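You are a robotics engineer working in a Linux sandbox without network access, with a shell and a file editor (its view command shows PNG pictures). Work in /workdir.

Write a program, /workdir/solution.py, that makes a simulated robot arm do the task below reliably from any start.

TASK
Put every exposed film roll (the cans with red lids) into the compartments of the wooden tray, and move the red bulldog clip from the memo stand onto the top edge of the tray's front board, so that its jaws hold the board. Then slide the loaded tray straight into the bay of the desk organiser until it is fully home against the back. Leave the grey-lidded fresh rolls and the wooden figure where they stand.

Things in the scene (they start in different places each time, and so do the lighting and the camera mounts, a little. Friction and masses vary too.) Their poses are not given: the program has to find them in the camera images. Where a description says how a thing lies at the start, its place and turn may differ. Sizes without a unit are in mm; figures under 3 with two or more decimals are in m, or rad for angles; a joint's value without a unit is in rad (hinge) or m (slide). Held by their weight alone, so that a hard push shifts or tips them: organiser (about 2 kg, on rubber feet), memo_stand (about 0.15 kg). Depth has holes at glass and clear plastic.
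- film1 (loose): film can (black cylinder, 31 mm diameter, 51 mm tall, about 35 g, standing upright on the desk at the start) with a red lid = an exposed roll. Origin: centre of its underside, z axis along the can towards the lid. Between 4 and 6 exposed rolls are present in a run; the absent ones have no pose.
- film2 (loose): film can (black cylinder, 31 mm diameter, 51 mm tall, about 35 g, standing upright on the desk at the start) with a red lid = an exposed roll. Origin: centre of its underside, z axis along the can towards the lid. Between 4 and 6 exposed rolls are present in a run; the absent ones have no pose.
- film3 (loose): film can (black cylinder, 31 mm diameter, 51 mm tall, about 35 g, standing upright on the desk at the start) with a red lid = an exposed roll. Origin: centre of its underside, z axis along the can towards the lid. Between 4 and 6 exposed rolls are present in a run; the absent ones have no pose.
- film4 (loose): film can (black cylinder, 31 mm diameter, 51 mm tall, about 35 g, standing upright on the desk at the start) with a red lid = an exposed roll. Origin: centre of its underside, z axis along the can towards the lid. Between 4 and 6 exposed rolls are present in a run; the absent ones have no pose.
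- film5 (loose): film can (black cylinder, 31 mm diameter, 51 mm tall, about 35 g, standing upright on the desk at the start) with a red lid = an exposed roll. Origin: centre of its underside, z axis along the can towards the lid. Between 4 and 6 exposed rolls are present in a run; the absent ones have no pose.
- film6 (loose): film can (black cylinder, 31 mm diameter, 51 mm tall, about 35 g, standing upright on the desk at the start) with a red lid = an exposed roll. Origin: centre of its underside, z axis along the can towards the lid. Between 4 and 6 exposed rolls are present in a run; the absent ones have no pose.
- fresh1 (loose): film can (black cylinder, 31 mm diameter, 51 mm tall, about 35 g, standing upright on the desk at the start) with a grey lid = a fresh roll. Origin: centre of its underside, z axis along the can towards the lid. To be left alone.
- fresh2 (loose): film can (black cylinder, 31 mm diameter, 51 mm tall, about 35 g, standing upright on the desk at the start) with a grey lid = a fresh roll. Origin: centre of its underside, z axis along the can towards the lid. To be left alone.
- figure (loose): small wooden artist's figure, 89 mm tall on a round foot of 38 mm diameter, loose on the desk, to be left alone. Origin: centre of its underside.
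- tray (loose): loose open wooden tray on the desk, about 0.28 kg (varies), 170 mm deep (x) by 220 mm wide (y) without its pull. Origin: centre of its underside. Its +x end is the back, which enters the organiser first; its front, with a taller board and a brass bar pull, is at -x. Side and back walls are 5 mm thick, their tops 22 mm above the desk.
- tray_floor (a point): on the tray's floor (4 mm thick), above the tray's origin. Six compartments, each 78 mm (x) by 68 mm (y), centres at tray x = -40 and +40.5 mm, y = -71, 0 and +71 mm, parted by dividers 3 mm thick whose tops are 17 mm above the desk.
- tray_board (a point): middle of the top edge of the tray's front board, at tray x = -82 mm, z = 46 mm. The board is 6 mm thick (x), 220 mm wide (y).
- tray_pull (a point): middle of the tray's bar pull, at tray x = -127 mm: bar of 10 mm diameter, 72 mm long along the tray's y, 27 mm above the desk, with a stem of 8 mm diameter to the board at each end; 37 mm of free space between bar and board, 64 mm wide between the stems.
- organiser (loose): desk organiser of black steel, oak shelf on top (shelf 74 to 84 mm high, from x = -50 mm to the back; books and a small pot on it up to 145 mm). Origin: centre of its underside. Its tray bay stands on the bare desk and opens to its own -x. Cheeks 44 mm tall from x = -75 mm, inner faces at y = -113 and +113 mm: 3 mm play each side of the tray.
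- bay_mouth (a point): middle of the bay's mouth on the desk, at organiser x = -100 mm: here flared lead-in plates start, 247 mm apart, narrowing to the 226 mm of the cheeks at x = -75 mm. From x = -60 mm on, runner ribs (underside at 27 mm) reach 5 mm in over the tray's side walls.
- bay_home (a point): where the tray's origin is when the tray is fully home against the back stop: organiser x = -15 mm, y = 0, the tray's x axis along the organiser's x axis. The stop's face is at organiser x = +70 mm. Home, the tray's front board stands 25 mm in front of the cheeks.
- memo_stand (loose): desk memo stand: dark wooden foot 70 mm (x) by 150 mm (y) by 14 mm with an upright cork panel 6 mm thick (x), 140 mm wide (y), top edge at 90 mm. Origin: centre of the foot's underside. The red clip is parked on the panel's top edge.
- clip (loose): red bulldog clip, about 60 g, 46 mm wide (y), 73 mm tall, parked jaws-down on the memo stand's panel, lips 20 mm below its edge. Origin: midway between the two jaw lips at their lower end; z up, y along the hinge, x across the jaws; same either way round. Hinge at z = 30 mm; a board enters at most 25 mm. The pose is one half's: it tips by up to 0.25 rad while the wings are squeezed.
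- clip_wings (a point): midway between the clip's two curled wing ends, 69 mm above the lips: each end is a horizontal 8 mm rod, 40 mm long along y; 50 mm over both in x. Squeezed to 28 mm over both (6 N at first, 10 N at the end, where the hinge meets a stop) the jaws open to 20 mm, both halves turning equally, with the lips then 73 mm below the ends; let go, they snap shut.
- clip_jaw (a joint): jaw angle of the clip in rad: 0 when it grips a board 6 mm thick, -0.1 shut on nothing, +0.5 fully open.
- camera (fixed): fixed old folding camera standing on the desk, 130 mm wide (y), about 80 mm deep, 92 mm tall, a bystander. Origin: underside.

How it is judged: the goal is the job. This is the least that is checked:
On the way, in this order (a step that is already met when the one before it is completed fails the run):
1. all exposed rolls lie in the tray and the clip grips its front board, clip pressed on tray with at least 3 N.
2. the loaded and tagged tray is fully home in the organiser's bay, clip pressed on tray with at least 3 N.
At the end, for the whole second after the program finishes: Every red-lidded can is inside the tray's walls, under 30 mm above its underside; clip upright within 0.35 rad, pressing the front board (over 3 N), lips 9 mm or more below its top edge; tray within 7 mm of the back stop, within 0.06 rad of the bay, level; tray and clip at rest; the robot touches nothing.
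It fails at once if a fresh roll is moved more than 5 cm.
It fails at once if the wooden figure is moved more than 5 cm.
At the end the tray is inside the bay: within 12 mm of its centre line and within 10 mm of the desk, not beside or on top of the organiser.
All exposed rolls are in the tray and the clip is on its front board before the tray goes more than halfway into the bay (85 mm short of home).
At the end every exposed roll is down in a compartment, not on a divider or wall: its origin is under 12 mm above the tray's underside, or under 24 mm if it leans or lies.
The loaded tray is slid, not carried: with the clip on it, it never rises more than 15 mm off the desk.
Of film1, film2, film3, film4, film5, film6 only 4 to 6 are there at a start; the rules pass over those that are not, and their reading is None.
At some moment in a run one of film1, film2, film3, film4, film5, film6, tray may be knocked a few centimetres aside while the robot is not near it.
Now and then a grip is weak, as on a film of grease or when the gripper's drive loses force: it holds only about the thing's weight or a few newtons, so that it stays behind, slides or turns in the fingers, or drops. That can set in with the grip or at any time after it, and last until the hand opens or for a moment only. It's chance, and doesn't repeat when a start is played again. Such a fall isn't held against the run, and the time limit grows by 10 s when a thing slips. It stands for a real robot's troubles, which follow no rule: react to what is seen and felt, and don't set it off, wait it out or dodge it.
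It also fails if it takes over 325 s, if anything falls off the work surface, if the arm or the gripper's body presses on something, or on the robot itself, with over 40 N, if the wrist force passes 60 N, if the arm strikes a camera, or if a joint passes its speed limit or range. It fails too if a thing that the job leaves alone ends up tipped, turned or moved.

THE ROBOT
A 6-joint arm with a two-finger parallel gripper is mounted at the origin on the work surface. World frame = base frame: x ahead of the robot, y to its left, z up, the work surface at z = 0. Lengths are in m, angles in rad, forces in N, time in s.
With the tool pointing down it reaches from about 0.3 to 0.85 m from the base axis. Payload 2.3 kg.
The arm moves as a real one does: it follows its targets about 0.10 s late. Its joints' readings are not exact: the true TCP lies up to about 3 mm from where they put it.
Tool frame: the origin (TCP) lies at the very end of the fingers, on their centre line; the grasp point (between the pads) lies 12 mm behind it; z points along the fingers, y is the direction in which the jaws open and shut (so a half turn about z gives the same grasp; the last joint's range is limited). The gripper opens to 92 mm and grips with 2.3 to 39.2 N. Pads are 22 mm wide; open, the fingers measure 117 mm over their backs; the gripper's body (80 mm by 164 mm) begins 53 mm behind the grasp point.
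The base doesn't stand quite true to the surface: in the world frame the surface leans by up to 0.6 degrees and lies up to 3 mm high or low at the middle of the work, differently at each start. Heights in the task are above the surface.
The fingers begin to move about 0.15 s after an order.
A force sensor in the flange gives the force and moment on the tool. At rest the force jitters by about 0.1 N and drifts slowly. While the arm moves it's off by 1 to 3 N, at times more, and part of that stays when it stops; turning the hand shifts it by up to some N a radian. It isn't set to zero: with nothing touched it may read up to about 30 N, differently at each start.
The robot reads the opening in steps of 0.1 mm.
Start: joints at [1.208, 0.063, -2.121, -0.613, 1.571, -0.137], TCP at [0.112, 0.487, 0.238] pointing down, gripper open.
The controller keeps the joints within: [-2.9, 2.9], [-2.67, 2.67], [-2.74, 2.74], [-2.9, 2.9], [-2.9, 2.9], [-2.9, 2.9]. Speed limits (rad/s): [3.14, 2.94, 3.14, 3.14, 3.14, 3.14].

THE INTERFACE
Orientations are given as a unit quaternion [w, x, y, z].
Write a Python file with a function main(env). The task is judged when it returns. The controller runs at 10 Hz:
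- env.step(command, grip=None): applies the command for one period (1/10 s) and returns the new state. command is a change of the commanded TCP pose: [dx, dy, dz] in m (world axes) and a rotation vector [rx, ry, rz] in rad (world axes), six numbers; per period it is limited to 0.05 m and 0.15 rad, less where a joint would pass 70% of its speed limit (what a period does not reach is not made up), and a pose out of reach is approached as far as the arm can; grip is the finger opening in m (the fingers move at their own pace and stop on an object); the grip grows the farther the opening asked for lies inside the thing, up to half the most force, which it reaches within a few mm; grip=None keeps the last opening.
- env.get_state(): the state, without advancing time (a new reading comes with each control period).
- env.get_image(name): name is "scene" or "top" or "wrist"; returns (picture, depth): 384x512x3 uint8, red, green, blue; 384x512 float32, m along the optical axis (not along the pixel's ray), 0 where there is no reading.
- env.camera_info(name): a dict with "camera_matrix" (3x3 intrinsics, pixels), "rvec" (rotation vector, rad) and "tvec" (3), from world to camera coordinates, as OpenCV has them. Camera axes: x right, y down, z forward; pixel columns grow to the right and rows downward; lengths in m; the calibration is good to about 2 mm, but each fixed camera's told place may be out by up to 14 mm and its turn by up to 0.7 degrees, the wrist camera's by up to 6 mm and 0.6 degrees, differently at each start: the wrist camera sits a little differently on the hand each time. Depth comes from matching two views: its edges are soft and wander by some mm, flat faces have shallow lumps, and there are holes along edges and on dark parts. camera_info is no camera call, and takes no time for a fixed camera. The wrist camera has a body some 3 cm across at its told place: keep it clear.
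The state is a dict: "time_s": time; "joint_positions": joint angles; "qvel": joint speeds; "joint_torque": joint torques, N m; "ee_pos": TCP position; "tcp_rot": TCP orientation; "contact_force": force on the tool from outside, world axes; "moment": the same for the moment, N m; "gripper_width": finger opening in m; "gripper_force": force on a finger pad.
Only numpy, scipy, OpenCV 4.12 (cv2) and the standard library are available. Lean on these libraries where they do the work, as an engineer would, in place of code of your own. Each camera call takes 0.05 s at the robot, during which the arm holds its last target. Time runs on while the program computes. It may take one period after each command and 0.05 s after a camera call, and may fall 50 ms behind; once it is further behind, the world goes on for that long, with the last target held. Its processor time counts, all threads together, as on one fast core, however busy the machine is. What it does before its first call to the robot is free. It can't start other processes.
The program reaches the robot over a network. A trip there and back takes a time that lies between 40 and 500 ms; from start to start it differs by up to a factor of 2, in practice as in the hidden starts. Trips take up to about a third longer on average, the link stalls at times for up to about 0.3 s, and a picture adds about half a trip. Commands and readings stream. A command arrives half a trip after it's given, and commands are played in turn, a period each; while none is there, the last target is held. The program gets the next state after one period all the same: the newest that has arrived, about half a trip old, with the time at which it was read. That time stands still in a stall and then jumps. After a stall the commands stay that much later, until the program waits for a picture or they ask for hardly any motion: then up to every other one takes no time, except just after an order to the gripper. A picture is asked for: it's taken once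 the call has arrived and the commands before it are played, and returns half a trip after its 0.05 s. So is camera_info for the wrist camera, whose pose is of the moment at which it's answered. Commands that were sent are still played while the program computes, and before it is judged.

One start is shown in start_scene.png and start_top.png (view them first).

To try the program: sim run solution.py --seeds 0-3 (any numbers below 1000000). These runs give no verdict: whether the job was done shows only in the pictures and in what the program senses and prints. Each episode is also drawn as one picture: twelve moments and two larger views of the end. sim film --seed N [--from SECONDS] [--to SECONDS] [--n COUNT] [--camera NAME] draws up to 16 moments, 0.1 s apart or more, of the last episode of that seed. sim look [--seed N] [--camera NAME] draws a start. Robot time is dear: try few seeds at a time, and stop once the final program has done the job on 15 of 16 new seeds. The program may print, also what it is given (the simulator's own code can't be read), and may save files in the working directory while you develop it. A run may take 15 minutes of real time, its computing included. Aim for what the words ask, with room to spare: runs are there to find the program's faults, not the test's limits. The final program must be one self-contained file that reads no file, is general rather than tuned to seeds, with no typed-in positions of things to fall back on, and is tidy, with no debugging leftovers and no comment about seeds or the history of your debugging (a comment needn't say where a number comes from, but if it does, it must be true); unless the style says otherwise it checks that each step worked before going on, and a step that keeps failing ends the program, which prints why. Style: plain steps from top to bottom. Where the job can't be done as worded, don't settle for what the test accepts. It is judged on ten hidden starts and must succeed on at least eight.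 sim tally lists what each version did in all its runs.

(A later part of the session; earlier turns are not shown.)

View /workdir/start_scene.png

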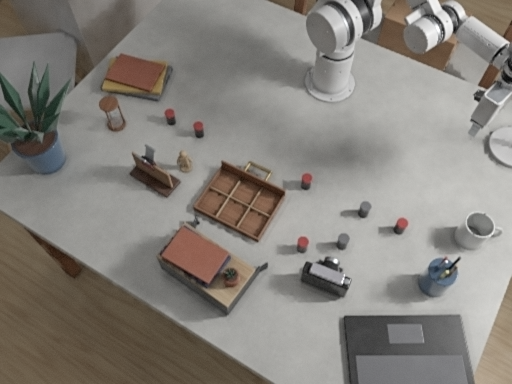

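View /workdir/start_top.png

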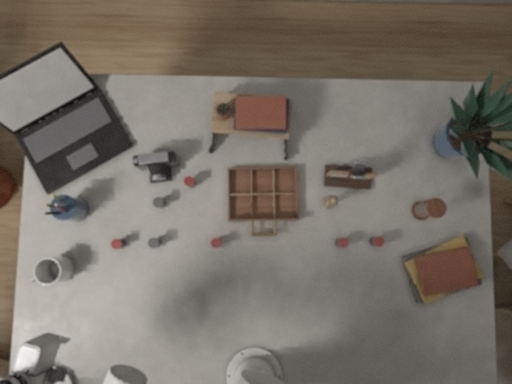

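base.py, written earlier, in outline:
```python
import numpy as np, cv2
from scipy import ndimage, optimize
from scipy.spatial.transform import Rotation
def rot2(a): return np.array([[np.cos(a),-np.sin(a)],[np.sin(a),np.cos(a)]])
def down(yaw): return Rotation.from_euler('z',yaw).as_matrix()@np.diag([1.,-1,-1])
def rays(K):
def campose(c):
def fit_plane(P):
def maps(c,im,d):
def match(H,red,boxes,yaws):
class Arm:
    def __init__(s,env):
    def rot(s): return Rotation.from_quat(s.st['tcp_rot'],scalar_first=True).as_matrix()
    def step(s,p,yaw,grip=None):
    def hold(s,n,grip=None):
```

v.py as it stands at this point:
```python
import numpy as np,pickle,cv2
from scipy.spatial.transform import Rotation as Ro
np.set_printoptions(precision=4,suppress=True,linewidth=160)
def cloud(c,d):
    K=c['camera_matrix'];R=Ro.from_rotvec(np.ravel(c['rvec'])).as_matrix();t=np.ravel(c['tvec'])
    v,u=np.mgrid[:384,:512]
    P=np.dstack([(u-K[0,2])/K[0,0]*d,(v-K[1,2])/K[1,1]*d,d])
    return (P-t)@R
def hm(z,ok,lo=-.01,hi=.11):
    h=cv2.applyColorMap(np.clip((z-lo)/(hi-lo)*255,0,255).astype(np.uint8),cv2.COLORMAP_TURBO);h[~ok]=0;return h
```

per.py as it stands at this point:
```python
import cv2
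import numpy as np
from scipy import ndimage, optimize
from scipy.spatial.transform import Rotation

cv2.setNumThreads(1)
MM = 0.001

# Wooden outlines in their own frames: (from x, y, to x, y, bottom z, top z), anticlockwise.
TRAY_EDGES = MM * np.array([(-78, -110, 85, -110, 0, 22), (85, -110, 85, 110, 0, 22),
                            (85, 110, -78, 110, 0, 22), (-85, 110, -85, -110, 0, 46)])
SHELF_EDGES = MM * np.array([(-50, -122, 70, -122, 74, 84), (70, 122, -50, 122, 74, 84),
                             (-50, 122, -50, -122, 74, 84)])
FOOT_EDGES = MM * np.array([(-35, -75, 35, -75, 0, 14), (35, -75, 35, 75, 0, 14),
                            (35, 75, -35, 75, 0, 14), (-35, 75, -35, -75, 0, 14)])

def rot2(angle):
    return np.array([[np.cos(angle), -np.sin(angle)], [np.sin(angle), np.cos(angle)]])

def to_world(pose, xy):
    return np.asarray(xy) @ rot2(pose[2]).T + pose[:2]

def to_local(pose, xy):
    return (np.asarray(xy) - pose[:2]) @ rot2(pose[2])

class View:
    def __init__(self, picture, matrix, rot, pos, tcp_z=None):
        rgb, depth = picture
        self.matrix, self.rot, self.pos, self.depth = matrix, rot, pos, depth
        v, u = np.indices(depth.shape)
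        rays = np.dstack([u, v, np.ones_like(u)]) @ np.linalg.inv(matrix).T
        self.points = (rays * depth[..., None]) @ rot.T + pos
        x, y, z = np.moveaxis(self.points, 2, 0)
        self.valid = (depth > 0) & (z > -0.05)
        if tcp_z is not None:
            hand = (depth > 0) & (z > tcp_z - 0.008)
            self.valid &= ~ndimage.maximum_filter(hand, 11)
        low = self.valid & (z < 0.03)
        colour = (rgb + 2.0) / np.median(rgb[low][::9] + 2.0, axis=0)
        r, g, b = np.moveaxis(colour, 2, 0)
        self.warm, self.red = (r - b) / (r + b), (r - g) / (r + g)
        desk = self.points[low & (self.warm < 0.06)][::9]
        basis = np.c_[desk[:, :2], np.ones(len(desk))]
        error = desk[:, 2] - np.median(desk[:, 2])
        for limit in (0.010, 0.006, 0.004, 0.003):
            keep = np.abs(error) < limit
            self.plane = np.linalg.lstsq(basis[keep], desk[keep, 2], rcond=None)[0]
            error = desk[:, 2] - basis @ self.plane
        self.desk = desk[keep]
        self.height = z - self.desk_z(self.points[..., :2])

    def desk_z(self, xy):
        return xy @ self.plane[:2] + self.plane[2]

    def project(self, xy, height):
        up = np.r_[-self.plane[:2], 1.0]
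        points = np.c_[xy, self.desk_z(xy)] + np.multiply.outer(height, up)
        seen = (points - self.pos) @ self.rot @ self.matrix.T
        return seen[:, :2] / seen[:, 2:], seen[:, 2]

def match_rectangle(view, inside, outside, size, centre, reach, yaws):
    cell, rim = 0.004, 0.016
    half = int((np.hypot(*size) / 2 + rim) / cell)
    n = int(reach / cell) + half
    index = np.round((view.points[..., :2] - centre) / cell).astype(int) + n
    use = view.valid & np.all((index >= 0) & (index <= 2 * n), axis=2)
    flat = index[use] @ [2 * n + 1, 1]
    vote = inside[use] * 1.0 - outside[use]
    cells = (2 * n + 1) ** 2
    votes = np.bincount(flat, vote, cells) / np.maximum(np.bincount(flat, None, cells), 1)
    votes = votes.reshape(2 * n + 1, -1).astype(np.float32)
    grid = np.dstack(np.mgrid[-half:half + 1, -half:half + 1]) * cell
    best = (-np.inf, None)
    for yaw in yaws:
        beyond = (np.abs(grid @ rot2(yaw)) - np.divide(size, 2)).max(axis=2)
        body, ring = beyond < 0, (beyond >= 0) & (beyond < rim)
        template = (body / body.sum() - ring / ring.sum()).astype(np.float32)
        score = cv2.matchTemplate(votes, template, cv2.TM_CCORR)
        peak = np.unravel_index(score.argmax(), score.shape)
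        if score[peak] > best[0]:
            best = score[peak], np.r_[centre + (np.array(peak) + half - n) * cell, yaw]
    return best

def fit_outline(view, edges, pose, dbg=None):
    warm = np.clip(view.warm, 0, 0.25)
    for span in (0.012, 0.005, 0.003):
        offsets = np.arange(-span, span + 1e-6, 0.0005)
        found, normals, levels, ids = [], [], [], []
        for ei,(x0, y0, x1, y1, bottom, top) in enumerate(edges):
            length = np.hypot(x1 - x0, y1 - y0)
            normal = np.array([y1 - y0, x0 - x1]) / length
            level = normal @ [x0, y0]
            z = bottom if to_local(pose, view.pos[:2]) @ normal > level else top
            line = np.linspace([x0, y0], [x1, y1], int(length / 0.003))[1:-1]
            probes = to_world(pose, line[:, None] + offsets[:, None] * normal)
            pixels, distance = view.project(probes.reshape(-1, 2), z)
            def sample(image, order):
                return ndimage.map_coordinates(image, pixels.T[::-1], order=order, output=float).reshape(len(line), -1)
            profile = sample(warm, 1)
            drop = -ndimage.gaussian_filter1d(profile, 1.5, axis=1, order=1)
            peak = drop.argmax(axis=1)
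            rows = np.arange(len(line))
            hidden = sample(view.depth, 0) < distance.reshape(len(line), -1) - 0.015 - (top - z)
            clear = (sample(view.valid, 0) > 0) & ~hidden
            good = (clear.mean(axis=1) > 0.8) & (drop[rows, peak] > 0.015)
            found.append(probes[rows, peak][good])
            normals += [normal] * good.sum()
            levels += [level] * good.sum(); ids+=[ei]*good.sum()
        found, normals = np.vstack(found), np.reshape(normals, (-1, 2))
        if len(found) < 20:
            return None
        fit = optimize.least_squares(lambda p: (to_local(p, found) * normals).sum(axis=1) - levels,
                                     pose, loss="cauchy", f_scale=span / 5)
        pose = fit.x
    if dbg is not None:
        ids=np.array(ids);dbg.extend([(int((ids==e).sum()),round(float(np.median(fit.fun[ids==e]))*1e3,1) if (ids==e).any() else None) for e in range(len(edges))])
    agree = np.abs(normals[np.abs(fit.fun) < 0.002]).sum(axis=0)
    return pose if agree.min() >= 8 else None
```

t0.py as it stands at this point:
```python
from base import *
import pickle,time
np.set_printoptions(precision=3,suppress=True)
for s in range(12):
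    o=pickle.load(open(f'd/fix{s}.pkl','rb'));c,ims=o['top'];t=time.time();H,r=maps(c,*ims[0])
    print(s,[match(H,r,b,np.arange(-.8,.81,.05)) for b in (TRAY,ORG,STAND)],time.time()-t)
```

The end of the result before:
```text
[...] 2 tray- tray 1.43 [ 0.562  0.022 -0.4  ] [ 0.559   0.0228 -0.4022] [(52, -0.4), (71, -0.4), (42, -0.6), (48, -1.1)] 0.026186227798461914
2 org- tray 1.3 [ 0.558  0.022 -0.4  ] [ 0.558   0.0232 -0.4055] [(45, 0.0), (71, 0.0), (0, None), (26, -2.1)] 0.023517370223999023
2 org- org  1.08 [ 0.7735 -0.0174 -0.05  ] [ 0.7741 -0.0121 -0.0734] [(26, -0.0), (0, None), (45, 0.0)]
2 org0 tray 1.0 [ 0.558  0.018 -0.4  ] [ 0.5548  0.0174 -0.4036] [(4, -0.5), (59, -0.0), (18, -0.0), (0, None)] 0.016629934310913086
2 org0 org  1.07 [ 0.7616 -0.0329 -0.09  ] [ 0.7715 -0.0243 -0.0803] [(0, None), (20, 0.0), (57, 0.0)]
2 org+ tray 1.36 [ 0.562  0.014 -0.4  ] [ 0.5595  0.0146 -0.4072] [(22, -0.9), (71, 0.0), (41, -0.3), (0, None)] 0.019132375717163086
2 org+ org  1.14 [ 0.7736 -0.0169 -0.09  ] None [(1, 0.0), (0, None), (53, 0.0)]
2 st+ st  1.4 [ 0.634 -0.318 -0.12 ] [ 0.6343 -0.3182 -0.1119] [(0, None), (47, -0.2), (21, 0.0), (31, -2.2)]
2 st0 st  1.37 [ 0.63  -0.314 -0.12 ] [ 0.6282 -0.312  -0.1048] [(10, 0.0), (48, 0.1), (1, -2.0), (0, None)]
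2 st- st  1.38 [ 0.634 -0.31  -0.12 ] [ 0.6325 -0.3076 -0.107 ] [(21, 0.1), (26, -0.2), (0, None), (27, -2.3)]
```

```bash
cd /workdir; cat > t2.py <<'E'
from per import *
from base import campose
from v import hm
import pickle
rows=[];r2=[]
for s in range(3):
    o=pickle.load(open(f'd/w{s}.pkl','rb'));T=[]
    for k in (3,4,5):
        w=o['v'][k];v=View(w['im'],w['ci']['camera_matrix'],*campose(w['ci']),w['st']['ee_pos'][2])
        pose=[np.array([.7778,-.018,-.0862]),np.array([.76,.06,.08]),np.array([.773,-.018,-.077])][s]
        g=np.dstack(np.mgrid[.1:-.12:440j,.16:-.16:640j]).reshape(-1,2)
        px,_=v.project(to_world(pose,g),.084);px=px.reshape(440,640,2).astype(np.float32)
        im=cv2.remap(w['im'][0],px,None,cv2.INTER_CUBIC)[...,::-1].copy();im[300,::4]=255;im[::4,[320-260,320+260]]=255;T.append(im)
    rows.append(np.hstack(T))
    w=o['v'][7];v=View(w['im'],w['ci']['camera_matrix'],*campose(w['ci']),w['st']['ee_pos'][2]);r2.append(np.hstack([hm(v.warm,v.valid,-.1,.4),hm(v.red,v.valid,-.1,.6)])[:,:960])
cv2.imwrite('m.png',np.vstack(rows+[np.hstack(r2[:2])]))
E
python3 t2.py
```

View /workdir/m.png

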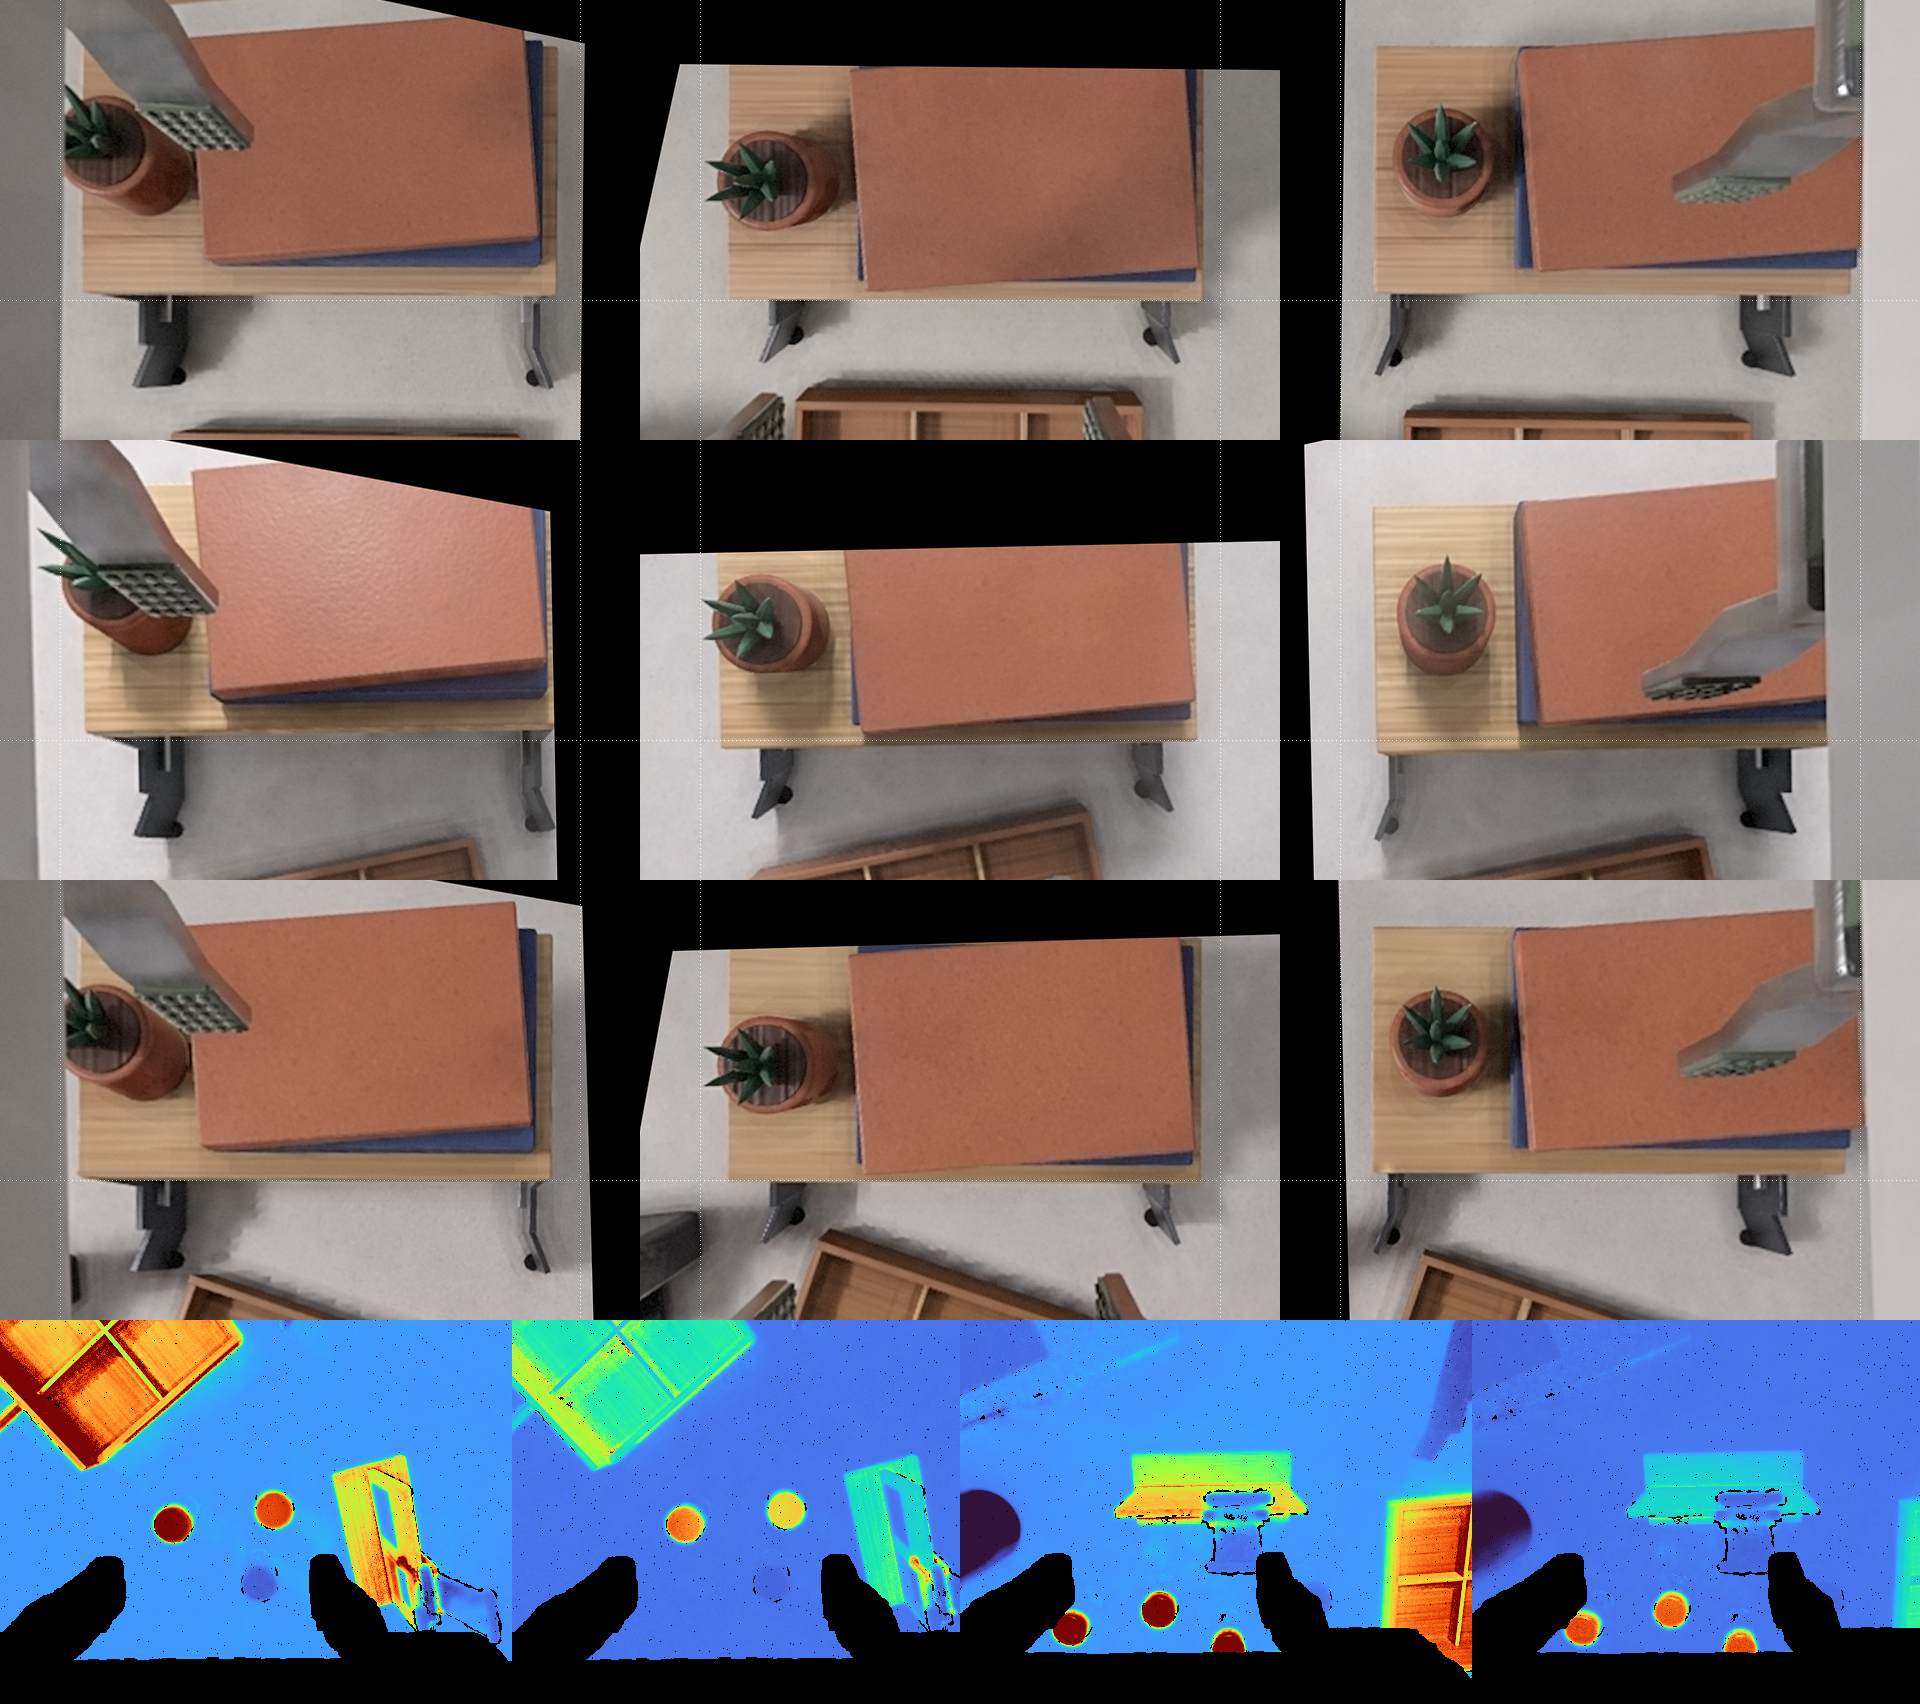

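```bash
cd /workdir; cat > t3.py <<'E'
from per import *
from base import campose
from v import hm
import pickle
rows=[]
for s,k,p in [(0,3,[.5669,.0039,-.0978]),(0,0,[.5641,.0006,-.0978]),(1,3,[.5566,.0542,.2867]),(2,5,[.5587,.0143,-.4037])]:
    o=pickle.load(open(f'd/w{s}.pkl','rb'));w=o['v'][k];v=View(w['im'],w['ci']['camera_matrix'],*campose(w['ci']),w['st']['ee_pos'][2]);p=np.array(p)
    im=w['im'][0][...,::-1].copy();print(v.plane)
    for e in TRAY_EDGES:
      for z in e[4:]:
        px,_=v.project(to_world(p,np.linspace(e[:2],e[2:4],20)),z)
        for q in px: cv2.circle(im,tuple(np.round(q).astype(int)),0,(0,255,0))
    c=w['im'][0].astype(float)
    rows.append(np.hstack([im,hm(v.height,v.valid,-.004,.004),hm(v.warm,v.valid,-.1,.4),hm(c[...,0]-c[...,2],v.valid,-10,100)]))
cv2.imwrite('m.png',np.vstack(rows))
E
python3 t3.py
```

View /workdir/m.png

```text
[ 0.0121  0.006  -0.0022]
[0.001  0.0137 0.0058]
[-0.0025  0.0018  0.0025]
[ 0.007   0.0054 -0.0031]
```

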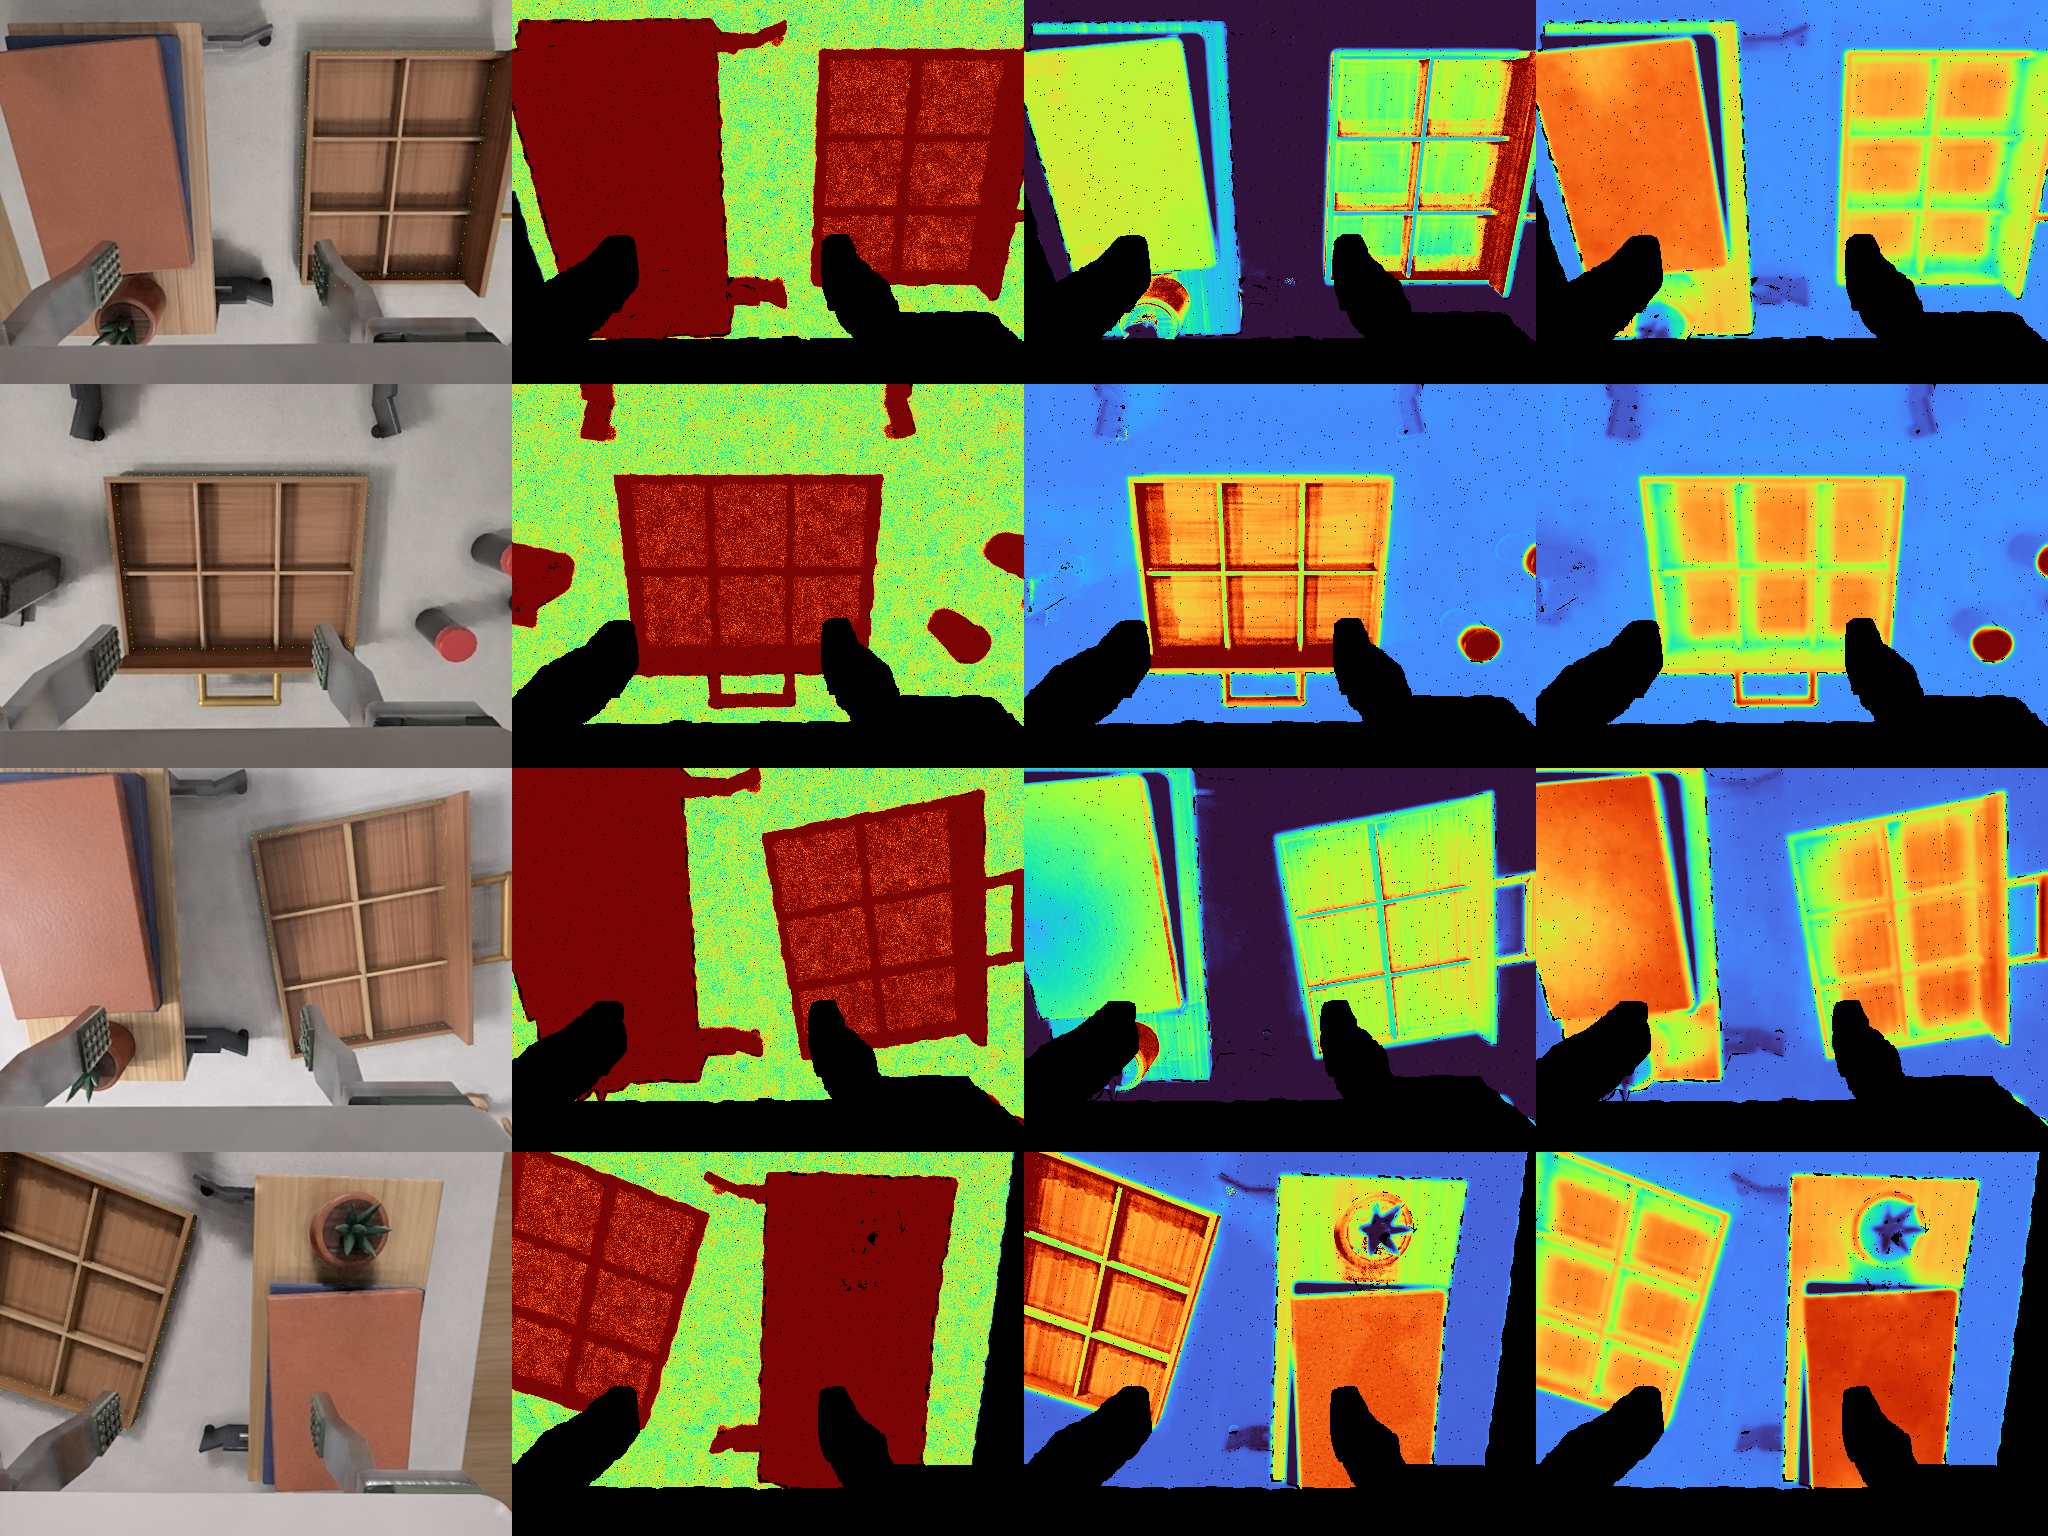

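```bash
cd /workdir; python3 - <<'E'
s=open('per.py').read()
s=s.replace('''        colour = (rgb + 2.0) / np.median(rgb[low][::9] + 2.0, axis=0)
        r, g, b = np.moveaxis(colour, 2, 0)
        self.warm, self.red = (r - b) / (r + b), (r - g) / (r + g)
        desk = self.points[low & (self.warm < 0.06)][::9]
''','''        colour = rgb + np.float32(2)
        tint = colour[..., 0] / colour[..., 2]
        grey = low & (tint < np.percentile(tint[low][::9], 20) + 0.08)
        r, g, b = np.moveaxis(colour / np.median(colour[grey][::9], axis=0), 2, 0)
        self.chroma, self.warm, self.red = r - b, (r - b) / (r + b), (r - g) / (r + g)
        desk = self.points[grey][::9]
''')
s=s.replace('''    warm = np.clip(view.warm, 0, 0.25)
''','')
s=s.replace('''            profile = sample(warm, 1)
            drop = -ndimage.gaussian_filter1d(profile, 1.5, axis=1, order=1)
            peak = drop.argmax(axis=1)
''','''            drop = -ndimage.gaussian_filter1d(sample(view.chroma, 1), 2, axis=1, order=1)
            neutral = np.abs(sample(view.warm, 1)) < 0.08
            drop[:, :-8] *= neutral[:, 8:]
            peak = drop[:, 4:-8].argmax(axis=1) + 4
''').replace("np.arange(-span, span + 1e-6, 0.0005)","np.arange(-span - 0.002, span + 0.0041, 0.0005)").replace("> 0.015)\n            found","> 0.006)\n            found")
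s=s.replace("122","118.5").replace("70, -118.5","75, -118.5").replace("(70, 118.5","(75, 118.5")
s+='''
def finger_offset(depth, matrix, rot, pos, width):
    v, u = np.nonzero((depth > 0) & (depth < 0.19))
    points = (np.c_[u, v, np.ones_like(u)] @ np.linalg.inv(matrix).T * depth[v, u, None]) @ rot.T + pos
    points = points[(points[:, 2] > -0.066) & (points[:, 2] < -0.012) & (np.abs(points[:, 0]) < 0.025)]
    side = np.percentile(points[:, 0], 88)
    points = points[(points[:, 0] < side - 0.004) & (points[:, 0] > side - 0.016)]
    def gap(q):
        inner = np.interp(points[:, 2] + q[1], MM * np.array(FZ), MM * np.array(FY))
        return np.abs(points[:, 1] + q[0]) - width / 2 - inner
    fit=optimize.least_squares(gap, [0, 0], loss="cauchy", f_scale=0.0007,x_scale=.001)
    return np.r_[.011-side,fit.x],np.median(np.abs(fit.fun)),points+[0,*fit.x]
FZ=[-76,-46,-26,-24,0];FY=[2.5,7.3,2.2,0,0]
'''
open('per.py','w').write(s)
E
cat > t4.py <<'E'
from per import *
from base import campose
import pickle,time
np.set_printoptions(precision=4,suppress=True,linewidth=200)
Y=np.arange(-1.2,1.21,.06)
def tool(st): return Rotation.from_quat(st['tcp_rot'],scalar_first=True).as_matrix(),st['ee_pos']
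for s in range(12):
    o=pickle.load(open(f'd/fix{s}.pkl','rb'));c,ims=o['top'];v=View(ims[0],c['camera_matrix'],*campose(c))
    wood=v.warm>.09;C=np.array([.55,0])
    T=match_rectangle(v,wood&(v.height<.05),~wood&(v.height<.02),(.17,.22),C,.35,Y)[1]
    off=(np.abs(to_local(T,v.points[...,:2]))-[.14,.12]).max(2)>0
    print(s,match_rectangle(v,wood&off&(v.height<.028),~wood&(v.height<.02),(.07,.15),C,.5,Y))
PP=[]
for s in range(3):
    o=pickle.load(open(f'd/w{s}.pkl','rb'));w=o['v'][0];R,p=tool(w['st']);Rc,pc=campose(w['ci']);Rh,ph=R.T@Rc,R.T@(pc-p);K=w['ci']['camera_matrix']
    for it in range(2):
      obs=[]
      for k,w in enumerate(o['v'][:9]):
        R,p=tool(w['st']);v=View(w['im'],K,R@Rh,p+R@ph,p[2]);wood=v.warm>.09
        if k<6:
            sc,q=match_rectangle(v,wood&(v.height<.05),~wood&(v.height<.02),(.17,.22),o['T'][:2],.08,o['T'][2]+np.arange(-.4,.41,.04));d=[]
            q=fit_outline(v,TRAY_EDGES,q,d)
            if it: print(s,w['name'],'tray',q,d,v.plane,v.desk_z(q[:2]))
            c=to_world(q,[[.085,.11],[.085,-.11],[-.085,0]]);obs.append((R,p,(np.c_[c,v.desk_z(c)]-v.pos)@v.rot))
        if it and 3<=k<6:
            sc,q=match_rectangle(v,v.height>.065,v.height<.04,(.125,.237),o['O'][:2],.08,o['O'][2]+np.arange(-.2,.21,.04));d=[];q[:2]=to_world(q,[-.0125,0])
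            print(s,w['name'],'       org ',round(sc,2),q,fit_outline(v,SHELF_EDGES,q,d),d)
        if it and k>=6:
            sc,q=match_rectangle(v,wood&(v.height<.1),~wood&(v.height<.02),(.07,.15),o['S'][:2],.15,Y);d=[]
            print(s,w['name'],'   st ',round(sc,2),q,fit_outline(v,FOOT_EDGES,q,d),d)
      if not it:
        def res(x):
            W=np.array([(c@(Rotation.from_rotvec(x[:3]).as_matrix()@Rh).T+ph+[x[3],x[4],0])@R.T+p for R,p,c in obs]);return (W-W.mean(0)).ravel()
        f=optimize.least_squares(res,np.zeros(5));print('cal',f.x,np.abs(f.fun).max(),f.fun.std())
        Rh=Rotation.from_rotvec(f.x[:3]).as_matrix()@Rh
        for w in o['v'][:4]: r=finger_offset(w['im'][1],K,Rh,ph,w['st']['gripper_width']);print('finger',r[:2])
        PP.append(r[2]);ph=ph+[*f.x[3:],0]
P=np.vstack(PP)*1e3
for z in range(-66,-12,3):
    k=np.abs(P[:,2]-z)<1.5;print(z,[np.round(np.median(np.abs(P[k&m,1]))-45.92,1) for m in (P[:,1]>0,P[:,1]<0)],end=';')
E
python3 t4.py 2>&1 | sed 's/np.float64//g'
```

```text
0 (np.float32(1.1475401), array([ 0.614, -0.34 , -0.54 ]))
1 (np.float32(1.1068189), array([0.574, 0.372, 0.18 ]))
2 (np.float32(1.1604052), array([ 0.642, -0.312, -0.12 ]))
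3 (np.float32(1.2243336), array([ 0.598, -0.34 ,  0.   ]))
4 (np.float32(1.1466134), array([0.678, 0.224, 0.   ]))
5 (np.float32(1.2003479), array([ 0.582, -0.332, -0.36 ]))
6 (np.float32(0.9461949), array([ 0.634, -0.312,  0.36 ]))
7 (np.float32(1.0808275), array([0.622, 0.344, 0.   ]))
8 (np.float32(1.2021532), array([ 0.51 , -0.344, -0.3  ]))
9 (np.float32(1.1623008), array([ 0.654, -0.252, -0.24 ]))
10 (np.float32(0.7594868), array([ 0.594,  0.32 , -0.12 ]))
11 (np.float32(1.07016), array([0.614, 0.292, 0.   ]))
cal [-0.0094  0.0023  0.0054  0.0026 -0.0023] 0.000847927325876463 0.00031417889173388023
finger (array([ 0.0027, -0.0026,  0.0012]), (0.0005477964761456781))
finger (array([ 0.0027, -0.0025,  0.0014]), (0.0005371265339047704))
finger (array([ 0.0027, -0.0026,  0.0014]), (0.0005478488681846493))
finger (array([ 0.0027, -0.0025,  0.0012]), (0.0005481035813553106))
0 tray0 tray [ 0.5665  0.0007 -0.1057] [(50, 0.0), (71, -0.0), (41, -0.0), (46, 0.0)] [0.0027 0.0041 0.0045] 0.005968886869670712
0 tray+ tray [ 0.5663  0.0008 -0.1054] [(51, 0.0), (51, 0.0), (52, -0.0), (50, -0.0)] [0.0025 0.0041 0.0044] 0.005791354455269623
0 tray- tray [ 0.5663  0.0009 -0.1055] [(52, -0.0), (71, -0.0), (48, 0.0), (44, -0.0)] [0.0025 0.0043 0.0044] 0.005796003299693821
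0 org- tray [ 0.5654  0.001  -0.1088] [(52, -0.1), (71, -0.1), (28, -0.4), (28, -1.1)] [0.0025 0.0048 0.0043] 0.0057011720999033105
0 org-        org  1.09 [ 0.7776 -0.0328 -0.1   ] [ 0.7809 -0.0227 -0.0928] [(39, 0.0), (2, 1.4), (72, 0.0)]
0 org0 tray [ 0.5656  0.0009 -0.1044] [(5, -0.0), (62, -0.0), (20, -0.0), (0, None)] [0.0024 0.0044 0.0044] 0.005720892886751654
0 org0        org  1.1 [ 0.7656 -0.0488 -0.1   ] None [(0, None), (0, None), (63, -0.0)]
0 org+ tray [ 0.5653  0.0009 -0.1074] [(18, 0.0), (71, -0.0), (40, -0.0), (0, None)] [0.0024 0.0039 0.0044] 0.005698472719505107
0 org+        org  1.17 [ 0.7816 -0.0088 -0.1   ] [ 0.7805 -0.021  -0.0947] [(0, None), (39, -0.0), (74, -0.0)]
0 st+    st  1.04 [ 0.61  -0.338 -0.54 ] [ 0.6129 -0.3414 -0.5   ] [(12, -3.1), (3, -3.0), (21, 0.1), (47, -0.0)]
0 st0    st  1.19 [ 0.614 -0.338 -0.48 ] [ 0.612  -0.3412 -0.5002] [(5, -3.0), (19, -3.0), (21, 0.0), (38, -0.0)]
0 st-    st  1.01 [ 0.61  -0.338 -0.48 ] [ 0.6123 -0.3398 -0.5022] [(5, -1.9), (0, None), (12, -0.1), (48, 0.0)]
cal [-0.0036  0.0029  0.0086  0.0019  0.0049] 0.0024014036776164316 0.0007426404792613052
finger (array([ 0.0018,  0.0044, -0.0001]), (0.0005272948253647412))
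finger (array([ 0.0018,  0.0044, -0.    ]), (0.0005427852850126216))
finger (array([ 0.0017,  0.0044, -0.    ]), (0.0005396180726270372))
finger (array([0.0018, 0.0044, 0.    ]), (0.000542458085784632))
1 tray0 tray [0.5536 0.0498 0.2732] [(52, -0.0), (71, -0.0), (52, -0.0), (46, 0.0)] [-0.0051 -0.0017  0.0046] 0.0017017842594725168
1 tray+ tray [0.5534 0.0505 0.2731] [(46, 0.0), (46, -0.0), (52, -0.0), (65, 0.0)] [-0.0051 -0.0015  0.0045] 0.0015988023055934926
1 tray- tray [0.5527 0.0497 0.2728] [(52, -0.0), (71, -0.0), (50, -0.0), (47, 0.0)] [-0.0058 -0.0016  0.0048] 0.001520481217635576
1 org- tray [0.5527 0.0504 0.2731] [(52, -0.0), (71, 0.0), (31, -0.0), (65, -0.0)] [-0.0059 -0.0017  0.0049] 0.0015165357441442556
1 org-        org  0.91 [0.7575 0.0573 0.06  ] [0.7604 0.0559 0.0854] [(0, None), (15, -0.0), (73, -0.0)]
1 org0 tray [0.551  0.0501 0.2582] [(20, -0.0), (68, -0.0), (26, -0.5), (0, None)] [-0.0054 -0.0016  0.0045] 0.0014873576791709902
1 org0        org  1.02 [0.7535 0.0213 0.06  ] None [(0, None), (0, None), (65, -0.0)]
1 org+ tray [0.551  0.0503 0.2642] [(32, -0.0), (71, 0.0), (43, 0.0), (9, -3.0)] [-0.0051 -0.0013  0.0044] 0.001510032847446584
1 org+        org  1.1 [0.7615 0.0653 0.06  ] [0.7609 0.0569 0.0866] [(0, None), (38, -0.0), (71, 0.0)]
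1 st+    st  1.34 [0.586 0.35  0.24 ] [0.5842 0.3511 0.2082] [(1, -2.9), (46, -0.2), (15, -0.0), (21, -1.2)]
1 st0    st  1.41 [0.582 0.354 0.18 ] [0.5833 0.3502 0.2104] [(12, -2.4), (48, 0.0), (12, -0.2), (9, -2.6)]
1 st-    st  1.27 [0.582 0.354 0.18 ] [0.5824 0.3519 0.2114] [(17, -0.1), (31, -0.0), (15, -1.9), (9, -1.5)]
cal [ 0.0037  0.     -0.0008  0.0039  0.0001] 0.0010492319322921162 0.00033153084754019885
finger (array([ 0.0039, -0.0004, -0.0002]), (0.0006238495532173891))
finger (array([ 0.0039, -0.0004, -0.0003]), (0.0006137114070428199))
finger (array([ 0.0039, -0.0004, -0.0003]), (0.000596635538893814))
finger (array([ 0.0039, -0.0004, -0.0003]), (0.0006144915619568513))
2 tray0 tray [ 0.5589  0.019  -0.4058] [(51, -0.4), (71, -0.3), (41, -1.0), (46, -1.1)] [ 0.0046  0.0058 -0.0008] 0.0019099506800128408
2 tray+ tray [ 0.5591  0.0187 -0.402 ] [(51, -0.6), (51, -0.4), (52, -0.5), (48, -0.6)] [ 0.0044  0.0055 -0.0008] 0.001700367238719581
2 tray- tray [ 0.5587  0.0192 -0.4031] [(52, -0.2), (71, -0.4), (44, -0.8), (47, -0.6)] [ 0.0045  0.0059 -0.0009] 0.0016796890245741303
2 org- tray [ 0.5584  0.0195 -0.4051] [(44, -0.1), (71, 0.0), (11, -1.0), (26, -2.1)] [ 0.0044  0.0059 -0.001 ] 0.0016274189195239995
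2 org-        org  1.07 [ 0.7735 -0.0294 -0.05  ] [ 0.7751 -0.0197 -0.0793] [(39, 0.0), (0, None), (71, -0.0)]
2 org0 tray [ 0.5586  0.0187 -0.4034] [(4, -1.1), (59, -0.0), (13, 0.0), (0, None)] [ 0.0045  0.0057 -0.0009] 0.0016765883648270153
2 org0        org  1.07 [ 0.7656 -0.0369 -0.09  ] None [(0, None), (0, None), (22, 0.0)]
2 org+ tray [ 0.5576  0.0193 -0.4023] [(21, -1.0), (71, -0.0), (38, -0.0), (0, None)] [ 0.0038  0.0057 -0.0006] 0.0016327483188052054
2 org+        org  1.16 [ 0.7736 -0.0089 -0.09  ] [ 0.7749 -0.0185 -0.0804] [(4, 0.0), (39, -0.0), (74, -0.0)]
2 st+    st  1.42 [ 0.634 -0.314 -0.12 ] [ 0.6337 -0.3136 -0.1091] [(7, -2.7), (48, -0.2), (21, -0.0), (30, -1.8)]
2 st0    st  1.38 [ 0.634 -0.314 -0.12 ] [ 0.6321 -0.3145 -0.1018] [(11, -3.1), (47, 0.1), (10, -0.4), (27, -3.1)]
2 st-    st  1.39 [ 0.634 -0.314 -0.12 ] [ 0.6335 -0.3118 -0.1083] [(21, -0.1), (25, -0.3), (15, -3.2), (25, -1.7)]
-66 [(-13.4), (-2.9)];-63 [(3.6), (3.9)];-60 [(4.1), (4.4)];-57 [(4.6), (4.9)];-54 [(5.3), (5.5)];-51 [(5.7), (6.0)];-48 [(6.1), (6.4)];-45 [(6.3), (6.7)];-42 [(5.8), (6.1)];-39 [(4.9), (5.2)];-36 [(4.0), (4.4)];-33 [(3.2), (3.4)];-30 [(2.6), (2.9)];-27 [(2.3), (2.8)];-24 [(1.0), (1.3)];-21 [(0.0), (0.5)];-18 [(-0.1), (0.5)];-15 [(-0.2), (0.4)];
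```

```bash
cd /workdir; sed -i 's/^FZ=.*/FZ=[-66,-46,-30,-26,-22];FY=[3.3,6.6,2.7,2.4,0.2]/' per.py; cat > t5.py <<'E'
from per import *
from base import campose
from v import hm
import pickle
np.set_printoptions(precision=3,suppress=True,linewidth=200)
def tool(st): return Rotation.from_quat(st['tcp_rot'],scalar_first=True).as_matrix(),st['ee_pos']
Z=[]
for s in range(12):
    o=pickle.load(open(f'd/fix{s}.pkl','rb'));c,ims=o['top'];v=View(ims[0],c['camera_matrix'],*campose(c))
    L=2*v.red-v.warm;lab,n=ndimage.label((L>.17)&v.valid);out=[]
    for i in range(1,n+1):
        k=lab==i
        if k.sum()>=4: out.append((int(k.sum()),round(float(np.percentile(L[k],80)),2),int(1e3*np.median(v.height[k]))))
    print(s,out)
    c,ims=o['wrist'];R,p=tool(o['s']);Rc,pc=campose(c);r=finger_offset(ims[0][1],c['camera_matrix'],R.T@Rc,R.T@(pc-p),.09185);Z.append(r[0])
print(np.array(Z).T*1e3,np.mean(Z,0)*1e3)
rows=[]
for s in range(3):
    o=pickle.load(open(f'd/w{s}.pkl','rb'));T=[]
    for k in (6,8,11):
        w=o['v'][k];v=View(w['im'],w['ci']['camera_matrix'],*campose(w['ci']),w['st']['ee_pos'][2])
        T.append(hm(2*v.red-v.warm,v.valid,0,.5) if k!=8 else hm(v.height,v.valid,.125,.145))
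    rows.append(np.hstack(T))
cv2.imwrite('m.png',np.vstack(rows))
E
python3 t5.py
```

View /workdir/m.png

```text
0 [(69, 0.3, 47), (69, 0.33, 45), (76, 0.33, 45), (74, 0.33, 48), (68, 0.29, 46), (72, 0.29, 50)]
1 [(17, 0.32, 95), (6, 0.18, 143), (6, 0.19, 105), (11, 0.21, 109), (79, 0.33, 44), (77, 0.33, 46), (76, 0.34, 47), (71, 0.33, 50), (69, 0.33, 48)]
2 [(8, 0.19, 103), (5, 0.18, 103), (4, 0.18, 103), (60, 0.24, 48), (59, 0.31, 49), (49, 0.21, 48), (59, 0.31, 48), (55, 0.25, 49)]
3 [(60, 0.27, 50), (62, 0.3, 48), (63, 0.33, 48), (66, 0.31, 47), (71, 0.33, 48)]
4 [(51, 0.27, 47), (62, 0.32, 47), (55, 0.29, 50), (51, 0.24, 49), (61, 0.29, 46), (68, 0.31, 49)]
5 [(59, 0.25, 101), (28, 0.21, 137), (84, 0.33, 46), (69, 0.33, 48), (69, 0.32, 47), (70, 0.34, 49)]
6 [(58, 0.27, 49), (5, 0.18, 147), (7, 0.2, 118), (62, 0.28, 47), (57, 0.27, 50), (55, 0.25, 49), (57, 0.26, 46)]
7 [(5, 0.18, 99), (5, 0.19, 101), (65, 0.32, 49), (64, 0.29, 46), (5, 0.2, 138), (76, 0.35, 48), (74, 0.32, 47), (73, 0.35, 46)]
8 [(67, 0.34, 46), (78, 0.27, 51), (75, 0.33, 43), (65, 0.3, 47), (67, 0.31, 47), (67, 0.3, 47)]
9 [(55, 0.21, 100), (62, 0.31, 50), (62, 0.28, 50), (63, 0.31, 48), (63, 0.31, 46)]
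10 [(14, 0.19, 101), (47, 0.24, 48), (61, 0.29, 46), (54, 0.26, 49), (51, 0.25, 47), (63, 0.3, 49)]
11 [(34, 0.19, 100), (48, 0.24, 49), (7, 0.18, 138), (57, 0.31, 49), (62, 0.32, 47), (59, 0.26, 50), (58, 0.29, 48), (59, 0.25, 45)]
[[ 3.184  2.434  3.917 -0.391 -1.214 -4.379  0.314  0.136  1.537  0.115  3.426  4.563]
 [-1.853  4.334 -0.538  0.032  0.126 -1.193 -1.576  2.017  2.641 -2.11   3.88  -1.3  ]
 [ 1.873  0.144 -0.432  2.202 -5.444 -3.024  3.175  1.217  0.34   0.801 -2.787 -2.079]] [ 1.137  0.372 -0.334]
```

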